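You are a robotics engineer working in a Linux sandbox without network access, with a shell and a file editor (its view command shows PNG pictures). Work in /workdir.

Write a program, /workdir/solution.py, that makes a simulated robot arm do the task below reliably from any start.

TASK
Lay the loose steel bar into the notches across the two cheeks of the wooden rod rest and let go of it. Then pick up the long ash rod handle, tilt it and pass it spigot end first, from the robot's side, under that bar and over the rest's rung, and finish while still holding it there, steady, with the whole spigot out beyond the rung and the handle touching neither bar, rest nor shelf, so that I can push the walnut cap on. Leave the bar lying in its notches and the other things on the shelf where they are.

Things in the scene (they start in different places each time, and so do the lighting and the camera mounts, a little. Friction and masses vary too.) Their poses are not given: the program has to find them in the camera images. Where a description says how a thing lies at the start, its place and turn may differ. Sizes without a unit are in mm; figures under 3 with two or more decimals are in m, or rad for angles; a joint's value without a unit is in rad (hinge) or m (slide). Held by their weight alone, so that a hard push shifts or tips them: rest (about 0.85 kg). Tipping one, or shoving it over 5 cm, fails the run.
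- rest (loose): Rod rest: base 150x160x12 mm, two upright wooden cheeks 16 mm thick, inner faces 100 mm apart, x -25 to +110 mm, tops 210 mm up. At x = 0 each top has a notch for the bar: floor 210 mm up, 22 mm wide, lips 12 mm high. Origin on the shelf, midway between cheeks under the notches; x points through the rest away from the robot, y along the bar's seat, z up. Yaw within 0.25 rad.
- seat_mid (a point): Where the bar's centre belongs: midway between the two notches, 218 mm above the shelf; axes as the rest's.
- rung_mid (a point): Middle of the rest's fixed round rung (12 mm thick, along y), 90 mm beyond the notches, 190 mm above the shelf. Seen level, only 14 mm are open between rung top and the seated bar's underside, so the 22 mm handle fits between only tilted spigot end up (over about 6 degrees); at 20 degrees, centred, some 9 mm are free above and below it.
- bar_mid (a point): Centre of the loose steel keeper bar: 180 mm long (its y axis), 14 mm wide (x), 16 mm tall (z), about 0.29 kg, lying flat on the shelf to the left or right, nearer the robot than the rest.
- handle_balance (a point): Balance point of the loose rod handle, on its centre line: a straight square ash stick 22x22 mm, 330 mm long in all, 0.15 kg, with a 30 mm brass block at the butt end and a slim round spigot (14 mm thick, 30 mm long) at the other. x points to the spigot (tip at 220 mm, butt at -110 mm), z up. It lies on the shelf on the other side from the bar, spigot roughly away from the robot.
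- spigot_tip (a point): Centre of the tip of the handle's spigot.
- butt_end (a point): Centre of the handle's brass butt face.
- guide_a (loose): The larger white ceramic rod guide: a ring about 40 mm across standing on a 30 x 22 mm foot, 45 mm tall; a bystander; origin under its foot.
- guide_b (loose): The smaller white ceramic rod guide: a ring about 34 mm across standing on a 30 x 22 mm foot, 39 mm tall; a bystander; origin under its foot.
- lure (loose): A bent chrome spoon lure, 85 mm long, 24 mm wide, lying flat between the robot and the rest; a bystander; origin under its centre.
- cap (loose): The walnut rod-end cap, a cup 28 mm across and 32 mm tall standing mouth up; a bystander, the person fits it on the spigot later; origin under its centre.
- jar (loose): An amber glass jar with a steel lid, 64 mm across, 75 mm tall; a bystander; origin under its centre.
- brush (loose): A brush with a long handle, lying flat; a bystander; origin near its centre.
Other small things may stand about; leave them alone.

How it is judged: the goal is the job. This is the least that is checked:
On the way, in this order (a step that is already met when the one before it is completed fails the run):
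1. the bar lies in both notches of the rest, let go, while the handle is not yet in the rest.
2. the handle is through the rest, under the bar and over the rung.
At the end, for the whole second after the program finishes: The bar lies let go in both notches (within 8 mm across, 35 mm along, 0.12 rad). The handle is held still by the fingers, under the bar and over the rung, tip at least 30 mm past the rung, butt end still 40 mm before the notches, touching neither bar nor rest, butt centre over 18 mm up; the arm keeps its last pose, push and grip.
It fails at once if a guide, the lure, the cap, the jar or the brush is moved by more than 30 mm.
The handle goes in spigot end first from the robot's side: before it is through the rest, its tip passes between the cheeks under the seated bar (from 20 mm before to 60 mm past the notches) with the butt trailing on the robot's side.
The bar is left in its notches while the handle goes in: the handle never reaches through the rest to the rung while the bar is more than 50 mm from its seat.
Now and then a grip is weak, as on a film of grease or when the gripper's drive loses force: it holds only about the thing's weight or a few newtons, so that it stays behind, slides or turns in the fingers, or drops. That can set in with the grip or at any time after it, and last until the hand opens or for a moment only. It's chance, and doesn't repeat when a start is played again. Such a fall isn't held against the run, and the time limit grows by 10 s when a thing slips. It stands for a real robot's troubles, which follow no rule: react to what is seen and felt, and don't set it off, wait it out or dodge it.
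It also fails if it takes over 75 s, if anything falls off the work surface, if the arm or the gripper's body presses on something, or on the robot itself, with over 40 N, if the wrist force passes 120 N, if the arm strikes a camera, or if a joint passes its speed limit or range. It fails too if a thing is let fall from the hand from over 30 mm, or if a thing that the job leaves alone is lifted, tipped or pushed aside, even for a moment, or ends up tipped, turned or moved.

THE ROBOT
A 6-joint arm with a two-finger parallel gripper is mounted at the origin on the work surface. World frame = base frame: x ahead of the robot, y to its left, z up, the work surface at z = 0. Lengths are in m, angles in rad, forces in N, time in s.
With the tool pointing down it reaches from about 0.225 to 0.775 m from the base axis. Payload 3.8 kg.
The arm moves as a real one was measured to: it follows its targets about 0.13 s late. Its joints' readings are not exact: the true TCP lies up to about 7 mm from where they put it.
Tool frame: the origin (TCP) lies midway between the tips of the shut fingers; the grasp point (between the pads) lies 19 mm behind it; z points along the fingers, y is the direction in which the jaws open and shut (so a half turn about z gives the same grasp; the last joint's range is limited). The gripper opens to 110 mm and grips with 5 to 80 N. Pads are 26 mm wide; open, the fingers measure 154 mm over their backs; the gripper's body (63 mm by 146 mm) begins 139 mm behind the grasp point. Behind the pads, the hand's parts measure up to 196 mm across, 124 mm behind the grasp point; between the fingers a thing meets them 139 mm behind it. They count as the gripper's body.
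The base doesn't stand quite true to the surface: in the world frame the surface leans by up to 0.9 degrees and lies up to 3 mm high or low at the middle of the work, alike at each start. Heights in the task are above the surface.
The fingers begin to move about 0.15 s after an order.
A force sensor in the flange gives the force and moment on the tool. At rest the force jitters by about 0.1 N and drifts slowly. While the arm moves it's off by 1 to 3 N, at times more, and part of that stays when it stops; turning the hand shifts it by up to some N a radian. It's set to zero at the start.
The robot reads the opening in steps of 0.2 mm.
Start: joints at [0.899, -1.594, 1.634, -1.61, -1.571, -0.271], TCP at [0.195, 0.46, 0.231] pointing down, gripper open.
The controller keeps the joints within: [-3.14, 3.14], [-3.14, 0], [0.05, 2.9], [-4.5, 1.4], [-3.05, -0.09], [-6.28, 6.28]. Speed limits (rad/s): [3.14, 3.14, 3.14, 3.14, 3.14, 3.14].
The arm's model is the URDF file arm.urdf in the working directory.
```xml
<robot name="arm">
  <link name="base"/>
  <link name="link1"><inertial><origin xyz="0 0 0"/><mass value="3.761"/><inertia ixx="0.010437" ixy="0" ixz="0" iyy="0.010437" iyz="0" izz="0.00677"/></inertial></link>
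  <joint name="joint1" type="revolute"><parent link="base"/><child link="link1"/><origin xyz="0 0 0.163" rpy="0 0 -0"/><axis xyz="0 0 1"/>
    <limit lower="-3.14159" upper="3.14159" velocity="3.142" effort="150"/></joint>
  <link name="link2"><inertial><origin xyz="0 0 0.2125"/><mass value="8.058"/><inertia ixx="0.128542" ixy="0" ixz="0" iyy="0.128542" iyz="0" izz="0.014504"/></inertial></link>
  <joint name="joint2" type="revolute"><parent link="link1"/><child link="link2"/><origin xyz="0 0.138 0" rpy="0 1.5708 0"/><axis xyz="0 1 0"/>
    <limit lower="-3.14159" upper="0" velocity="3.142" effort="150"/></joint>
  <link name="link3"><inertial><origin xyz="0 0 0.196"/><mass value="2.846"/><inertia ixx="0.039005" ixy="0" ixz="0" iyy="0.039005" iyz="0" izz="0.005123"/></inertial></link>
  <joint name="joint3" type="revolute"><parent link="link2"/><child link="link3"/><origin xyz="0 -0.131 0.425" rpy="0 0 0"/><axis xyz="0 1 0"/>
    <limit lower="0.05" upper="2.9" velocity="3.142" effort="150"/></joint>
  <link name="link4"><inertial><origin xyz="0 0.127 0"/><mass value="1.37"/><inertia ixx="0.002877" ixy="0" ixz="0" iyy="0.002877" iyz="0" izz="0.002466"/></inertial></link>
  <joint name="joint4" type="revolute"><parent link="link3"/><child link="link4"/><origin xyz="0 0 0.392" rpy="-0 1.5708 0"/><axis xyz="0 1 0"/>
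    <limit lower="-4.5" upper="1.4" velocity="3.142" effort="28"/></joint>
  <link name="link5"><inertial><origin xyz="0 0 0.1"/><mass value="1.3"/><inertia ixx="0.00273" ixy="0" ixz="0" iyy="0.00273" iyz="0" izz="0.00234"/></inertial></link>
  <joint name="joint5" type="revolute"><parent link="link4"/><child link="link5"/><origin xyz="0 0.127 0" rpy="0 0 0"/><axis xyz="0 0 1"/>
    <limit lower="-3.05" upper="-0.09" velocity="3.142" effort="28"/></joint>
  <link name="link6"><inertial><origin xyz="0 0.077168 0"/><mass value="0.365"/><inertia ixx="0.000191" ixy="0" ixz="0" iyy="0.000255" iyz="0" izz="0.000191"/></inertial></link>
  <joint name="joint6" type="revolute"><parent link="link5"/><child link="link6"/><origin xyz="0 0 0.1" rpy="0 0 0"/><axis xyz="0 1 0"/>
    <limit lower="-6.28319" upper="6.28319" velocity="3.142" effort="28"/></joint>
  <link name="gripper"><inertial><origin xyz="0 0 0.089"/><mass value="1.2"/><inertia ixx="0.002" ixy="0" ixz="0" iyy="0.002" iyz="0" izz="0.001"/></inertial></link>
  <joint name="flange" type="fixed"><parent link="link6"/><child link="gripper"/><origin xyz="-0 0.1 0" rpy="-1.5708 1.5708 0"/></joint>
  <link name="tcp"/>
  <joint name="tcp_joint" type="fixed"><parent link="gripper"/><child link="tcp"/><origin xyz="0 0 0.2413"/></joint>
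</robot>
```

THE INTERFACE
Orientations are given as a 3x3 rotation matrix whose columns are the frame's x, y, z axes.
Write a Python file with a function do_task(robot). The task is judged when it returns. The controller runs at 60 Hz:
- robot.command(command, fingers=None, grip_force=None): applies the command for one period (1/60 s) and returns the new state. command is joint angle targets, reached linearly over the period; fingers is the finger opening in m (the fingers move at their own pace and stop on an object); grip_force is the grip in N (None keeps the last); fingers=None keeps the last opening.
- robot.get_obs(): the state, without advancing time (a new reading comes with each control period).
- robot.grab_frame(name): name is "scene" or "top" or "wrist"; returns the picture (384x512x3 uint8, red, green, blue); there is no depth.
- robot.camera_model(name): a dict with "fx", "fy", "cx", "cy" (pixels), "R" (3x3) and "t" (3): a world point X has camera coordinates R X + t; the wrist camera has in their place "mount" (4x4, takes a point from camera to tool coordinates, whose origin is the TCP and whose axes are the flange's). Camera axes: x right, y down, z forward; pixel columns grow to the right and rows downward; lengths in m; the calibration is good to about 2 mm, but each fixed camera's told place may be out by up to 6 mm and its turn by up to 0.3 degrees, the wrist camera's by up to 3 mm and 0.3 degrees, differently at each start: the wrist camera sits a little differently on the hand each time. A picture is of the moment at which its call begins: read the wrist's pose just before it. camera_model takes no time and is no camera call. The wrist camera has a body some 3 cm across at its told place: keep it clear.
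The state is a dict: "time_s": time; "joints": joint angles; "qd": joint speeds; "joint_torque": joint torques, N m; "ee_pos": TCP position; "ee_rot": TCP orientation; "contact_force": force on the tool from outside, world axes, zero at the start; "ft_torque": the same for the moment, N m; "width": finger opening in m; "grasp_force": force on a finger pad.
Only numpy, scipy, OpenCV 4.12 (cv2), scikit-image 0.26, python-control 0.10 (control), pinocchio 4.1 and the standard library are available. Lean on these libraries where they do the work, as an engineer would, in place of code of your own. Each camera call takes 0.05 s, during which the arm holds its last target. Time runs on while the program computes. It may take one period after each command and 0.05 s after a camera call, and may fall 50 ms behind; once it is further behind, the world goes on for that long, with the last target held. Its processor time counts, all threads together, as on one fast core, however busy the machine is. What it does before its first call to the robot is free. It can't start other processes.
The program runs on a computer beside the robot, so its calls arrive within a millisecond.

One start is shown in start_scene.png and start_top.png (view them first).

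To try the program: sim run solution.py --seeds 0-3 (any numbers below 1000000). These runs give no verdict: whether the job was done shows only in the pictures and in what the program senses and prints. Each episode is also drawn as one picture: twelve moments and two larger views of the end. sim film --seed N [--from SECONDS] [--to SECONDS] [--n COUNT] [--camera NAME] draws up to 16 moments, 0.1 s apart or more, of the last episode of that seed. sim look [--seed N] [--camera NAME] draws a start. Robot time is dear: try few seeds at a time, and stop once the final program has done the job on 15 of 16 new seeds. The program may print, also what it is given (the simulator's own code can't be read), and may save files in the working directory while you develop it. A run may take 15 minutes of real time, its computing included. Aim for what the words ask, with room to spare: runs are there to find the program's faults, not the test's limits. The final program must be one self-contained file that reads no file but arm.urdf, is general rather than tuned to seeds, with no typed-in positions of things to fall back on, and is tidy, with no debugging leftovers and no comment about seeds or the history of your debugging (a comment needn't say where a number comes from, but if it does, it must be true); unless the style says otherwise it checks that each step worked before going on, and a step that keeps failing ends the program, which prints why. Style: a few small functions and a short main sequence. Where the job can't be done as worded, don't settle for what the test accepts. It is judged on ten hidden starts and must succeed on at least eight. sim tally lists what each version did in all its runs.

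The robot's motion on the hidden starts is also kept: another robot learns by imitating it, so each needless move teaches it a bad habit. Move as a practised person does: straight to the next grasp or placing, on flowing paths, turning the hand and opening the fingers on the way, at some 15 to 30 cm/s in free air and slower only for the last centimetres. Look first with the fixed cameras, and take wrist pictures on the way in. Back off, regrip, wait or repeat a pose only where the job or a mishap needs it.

```bash
cd /workdir; ls -la; sim --help; cat arm.urdf | head -5; nproc
```

View /workdir/start_scene.png

View /workdir/start_top.png

```text
total 552
drwxr-xr-x  3 agent agent   4096 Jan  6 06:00 .
drwxr-xr-x 23 root  root    4096 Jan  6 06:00 ..
-rw-r--r--  1 agent agent   2853 Jan  1  1970 arm.urdf
drwxr-xr-x  2 agent agent   4096 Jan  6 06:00 pics
-rw-r--r--  1 agent agent 285908 Jan  1  1970 start_scene.png
-rw-r--r--  1 agent agent 258500 Jan  1  1970 start_top.png
usage: sim [-h] {run,look,film,tally} ...

positional arguments:
  {run,look,film,tally}

options:
  -h, --help            show this help message and exit
<robot name="arm">
  <link name="base"/>
  <link name="link1"><inertial><origin xyz="0 0 0"/><mass value="3.761"/><inertia ixx="0.010437" ixy="0" ixz="0" iyy="0.010437" iyz="0" izz="0.00677"/></inertial></link>
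  <joint name="joint1" type="revolute"><parent link="base"/><child link="link1"/><origin xyz="0 0 0.163" rpy="0 0 -0"/><axis xyz="0 0 1"/>
    <limit lower="-3.14159" upper="3.14159" velocity="3.142" effort="150"/></joint>
4
```

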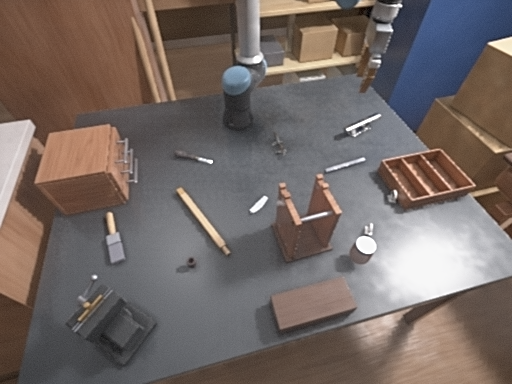

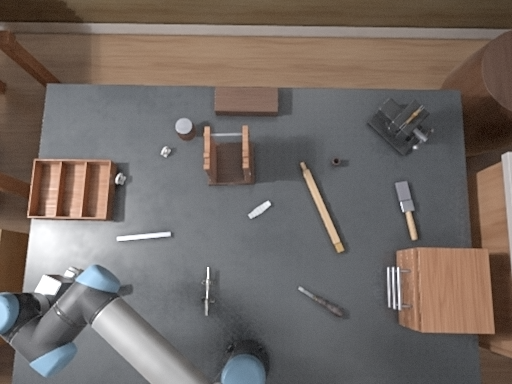

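```bash
cd /workdir; ls pics; for c in run look film tally; do sim $c --help; done; which python python3; python3 -c "import cv2,pinocchio,scipy;print('ok')"; python3 -c "import matplotlib"; python3 -c "import PIL"; sim look --seed 1
```

```text
usage: sim run [-h] [--seeds SEEDS] [--film] program

positional arguments:
  program

options:
  -h, --help     show this help message and exit
  --seeds SEEDS
  --film
usage: sim look [-h] [--seed SEED] [--camera CAMERA]

options:
  -h, --help       show this help message and exit
  --seed SEED
  --camera CAMERA
usage: sim film [-h] [--seed SEED] [--from START] [--to STOP] [--n N]
                [--camera CAMERA]

options:
  -h, --help       show this help message and exit
  --seed SEED
  --from START
  --to STOP
  --n N
  --camera CAMERA
usage: sim tally [-h] [program]

positional arguments:
  program

options:
  -h, --help  show this help message and exit
/bin/python
/bin/python3
ok
picture: /workdir/pics/look_1.png
```

```bash
cd /workdir; mkdir -p data; cat > cap.py <<'E'
import pickle, os, numpy as np
def do_task(robot):
    d={'obs':robot.get_obs()}
    for n in ('scene','top','wrist'):
        d[n]=robot.grab_frame(n); d[n+'_m']=robot.camera_model(n)
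    d['top2']=robot.grab_frame('top')
    k=len([f for f in os.listdir('/workdir/data') if f.startswith('s')])
    import hashlib
    h=hashlib.md5(d['top'].tobytes()).hexdigest()[:6]
    pickle.dump(d,open(f'/workdir/data/s_{h}.pkl','wb'))
    print(h)
    for n in ('scene','top','wrist'): print(n,{a:np.round(b,4).tolist() for a,b in d[n+'_m'].items()})
    print(d['obs'])
E
time sim run cap.py --seeds 0-3; ls data pics
```

View /workdir/pics/look_1.png

```text
seed 0: ran (1.5 s)
  peaks (forces smoothed over 0.04 s; joint_speed as a share of its limit): {'wrist_N': 0.03, 'joint_speed': 0.0}
  printed:
    ffda05
    scene {'fx': 283.6019, 'fy': 283.6019, 'cx': 255.9807, 'cy': 190.6331, 'R': [[0.2592, 0.9658, -0.0074], [0.7515, -0.2065, -0.6266], [-0.6067, 0.1568, -0.7793]], 't': [-0.0783, -0.3207, 1.3494]}
    top {'fx': 431.0283, 'fy': 431.0283, 'cx': 259.1251, 'cy': 190.0363, 'R': [[0.0109, -0.9998, 0.014], [-0.9845, -0.0132, -0.175], [0.1751, -0.0119, -0.9845]], 't': [-0.0626, 0.5483, 1.3918]}
    wrist {'fx': 326.3721, 'fy': 326.3721, 'cx': 260.7573, 'cy': 187.8842, 'mount': [[-0.0, 0.9693, 0.246, -0.0823], [-1.0, 0.0002, -0.001, 0.0047], [-0.001, -0.246, 0.9693, -0.2207], [0.0, 0.0, 0.0, 1.0]]}
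    {'time_s': 0.0, 'joints': array([ 0.898704, -1.594296,  1.6338  , -1.610304, -1.5708  , -0.271308]), 'qd': array([ 0.00121288, -0.00066   , -0.00253965, -0.0013966 , -0.00176326,
           -0.00016704]), 'joint_torque': array([-5.78806656e-02, -2.30363591e+01, -2.45732712e+01, -2.82871121e+00,
            1.26524904e-02,  4.49952267e-03]), 'ee_pos': array([0.19506709, 0.46037814, 0.23110148]), 'ee_rot': array([[-3.90140635e-01, -9.20755279e-01,  5.16138682e-06],
           [-9.20755279e-01,  3.90140635e-01,  5.87330832e-07],
           [-2.55445470e-06, -4.52323254e-06, -1.00000000e+00]]), 'contact_force': array([0., 0., 0.]), 'ft_torque': array([-7.25930889e-05, -1.02140795e-03,  6.17860293e-04]), 'grasp_force': 0.0, 'width': 0.110474}
seed 1: ran (1.5 s)
  peaks (forces smoothed over 0.04 s; joint_speed as a share of its limit): {'wrist_N': 0.03, 'joint_speed': 0.0}
  printed:
    c772dc
    scene {'fx': 283.6019, 'fy': 283.6019, 'cx': 255.9807, 'cy': 190.6331, 'R': [[0.2599, 0.9653, -0.0243], [0.7761, -0.2238, -0.5895], [-0.5745, 0.1343, -0.8074]], 't': [-0.0807, -0.3653, 1.3222]}
    top {'fx': 431.0283, 'fy': 431.0283, 'cx': 259.1251, 'cy': 190.0363, 'R': [[0.0142, -0.9993, 0.0358], [-0.9835, -0.0204, -0.1795], [0.1801, -0.0326, -0.9831]], 't': [-0.0744, 0.5508, 1.3702]}
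    wrist {'fx': 326.3721, 'fy': 326.3721, 'cx': 260.7573, 'cy': 187.8842, 'mount': [[-0.0, 0.9693, 0.246, -0.0823], [-1.0, 0.0002, -0.001, 0.0047], [-0.001, -0.246, 0.9693, -0.2207], [0.0, 0.0, 0.0, 1.0]]}
    {'time_s': 0.0, 'joints': array([ 0.898704, -1.594296,  1.6338  , -1.610304, -1.5708  , -0.271296]), 'qd': array([-0.00042159,  0.00049219, -0.00219104, -0.00051127,  0.00278494,
            0.00189528]), 'joint_torque': array([-5.54273642e-02, -2.30511942e+01, -2.45676719e+01, -2.82703112e+00,
            2.51539686e-02,  1.05094403e-02]), 'ee_pos': array([0.19506709, 0.46037814, 0.23110148]), 'ee_rot': array([[-3.90151684e-01, -9.20750598e-01,  5.16138682e-06],
           [-9.20750598e-01,  3.90151684e-01,  5.87330832e-07],
           [-2.55450898e-06, -4.52320189e-06, -1.00000000e+00]]), 'contact_force': array([0., 0., 0.]), 'ft_torque': array([0.0118387 , 0.00789201, 0.00446095]), 'grasp_force': 0.0, 'width': 0.110474}
seed 2: ran (1.5 s)
  peaks (forces smoothed over 0.04 s; joint_speed as a share of its limit): {'wrist_N': 0.03, 'joint_speed': 0.0}
  printed:
    21a42d
    scene {'fx': 283.6019, 'fy': 283.6019, 'cx': 255.9807, 'cy': 190.6331, 'R': [[0.2579, 0.9662, -0.001], [0.7636, -0.2044, -0.6125], [-0.592, 0.1572, -0.7905]], 't': [-0.1004, -0.3225, 1.3181]}
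    top {'fx': 431.0283, 'fy': 431.0283, 'cx': 259.1251, 'cy': 190.0363, 'R': [[0.0023, -0.9999, -0.0134], [-0.9845, 0.0001, -0.1754], [0.1754, 0.0136, -0.9844]], 't': [-0.0283, 0.5437, 1.3767]}
    wrist {'fx': 326.3721, 'fy': 326.3721, 'cx': 260.7573, 'cy': 187.8842, 'mount': [[-0.0, 0.9693, 0.246, -0.0823], [-1.0, 0.0002, -0.001, 0.0047], [-0.001, -0.246, 0.9693, -0.2207], [0.0, 0.0, 0.0, 1.0]]}
    {'time_s': 0.0, 'joints': array([ 0.898704, -1.594296,  1.6338  , -1.610304, -1.5708  , -0.271296]), 'qd': array([-0.00071633, -0.00098351,  0.00133033,  0.00043988,  0.00163968,
           -0.00190498]), 'joint_torque': array([-5.78400241e-02, -2.30611665e+01, -2.45737133e+01, -2.82893674e+00,
            1.36790295e-02, -8.17501133e-03]), 'ee_pos': array([0.19506709, 0.46037814, 0.23110148]), 'ee_rot': array([[-3.90151684e-01, -9.20750598e-01,  5.16138682e-06],
           [-9.20750598e-01,  3.90151684e-01,  5.87330832e-07],
           [-2.55450898e-06, -4.52320189e-06, -1.00000000e+00]]), 'contact_force': array([0., 0., 0.]), 'ft_torque': array([-0.00018174,  0.0017199 ,  0.00129697]), 'grasp_force': 0.0, 'width': 0.110474}
seed 3: ran (1.5 s)
  peaks (forces smoothed over 0.04 s; joint_speed as a share of its limit): {'wrist_N': 0.03, 'joint_speed': 0.0}
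  printed:
    e31c97
    scene {'fx': 283.6019, 'fy': 283.6019, 'cx': 255.9807, 'cy': 190.6331, 'R': [[0.2301, 0.973, -0.0165], [0.7614, -0.1905, -0.6197], [-0.6061, 0.13, -0.7847]], 't': [-0.0606, -0.3243, 1.3341]}
    top {'fx': 431.0283, 'fy': 431.0283, 'cx': 259.1251, 'cy': 190.0363, 'R': [[0.0148, -0.9998, 0.0103], [-0.99, -0.0161, -0.1402], [0.1404, -0.0082, -0.9901]], 't': [-0.0702, 0.5268, 1.4227]}
    wrist {'fx': 326.3721, 'fy': 326.3721, 'cx': 260.7573, 'cy': 187.8842, 'mount': [[-0.0, 0.9693, 0.246, -0.0823], [-1.0, 0.0002, -0.001, 0.0047], [-0.001, -0.246, 0.9693, -0.2207], [0.0, 0.0, 0.0, 1.0]]}
    {'time_s': 0.0, 'joints': array([ 0.898704, -1.594296,  1.6338  , -1.610304, -1.5708  , -0.271296]), 'qd': array([-1.10557607e-03,  1.25647402e-03,  8.59576744e-05,  9.10371047e-04,
           -2.59399755e-04, -1.34993207e-03]), 'joint_torque': array([-6.73087694e-02, -2.30779210e+01, -2.45762620e+01, -2.81624448e+00,
            1.90175924e-02, -1.64812594e-03]), 'ee_pos': array([0.19506709, 0.46037814, 0.23110148]), 'ee_rot': array([[-3.90151684e-01, -9.20750598e-01,  5.16138682e-06],
           [-9.20750598e-01,  3.90151684e-01,  5.87330832e-07],
           [-2.55450898e-06, -4.52320189e-06, -1.00000000e+00]]), 'contact_force': array([0., 0., 0.]), 'ft_torque': array([-0.00931995,  0.00145976,  0.00710483]), 'grasp_force': 0.0, 'width': 0.110474}
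4 run
data:
s_21a42d.pkl
s_c772dc.pkl
s_e31c97.pkl
s_ffda05.pkl

pics:
look_1.png

real	0m11.390s
user	0m0.062s
sys	0m0.012s
```

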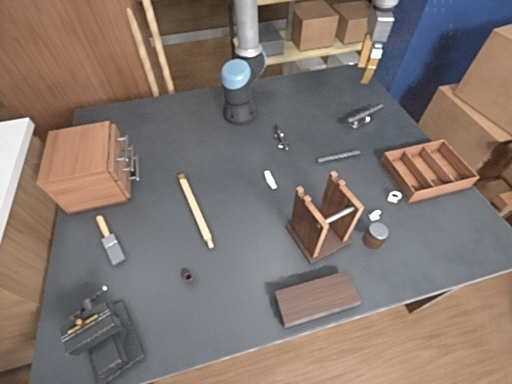

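```bash
cd /workdir; cd data; mv s_ffda05.pkl 0.pkl; mv s_c772dc.pkl 1.pkl; mv s_21a42d.pkl 2.pkl; mv s_e31c97.pkl 3.pkl; cd ..
sed -i '/for n in .*print(n/d;/print(d\[/d' cap.py
sim run cap.py --seeds 4-15 > o.txt; python3 - <<'E'
import re,os,pickle,cv2,numpy as np
t=open('o.txt').read()
for s,h in re.findall(r'seed (\d+).*?printed:\s+(\w+)',t,re.S): os.rename(f'data/s_{h}.pkl',f'data/{s}.pkl')
D=[pickle.load(open(f'data/{i}.pkl','rb')) for i in range(16)]
for n in ('top','scene'):
  for k in range(2):
    im=np.vstack([np.hstack([D[k*7+r*3+c][n] for c in range(3)]) for r in range(3)])
    cv2.imwrite(f'pics/m_{n}{k}.png',im[...,::-1])
cv2.imwrite('pics/w.png',np.hstack([D[i]['wrist'] for i in range(3)])[...,::-1])
E
```

View /workdir/pics/m_top0.png

View /workdir/pics/m_top1.png

View /workdir/pics/m_scene0.png

View /workdir/pics/w.png

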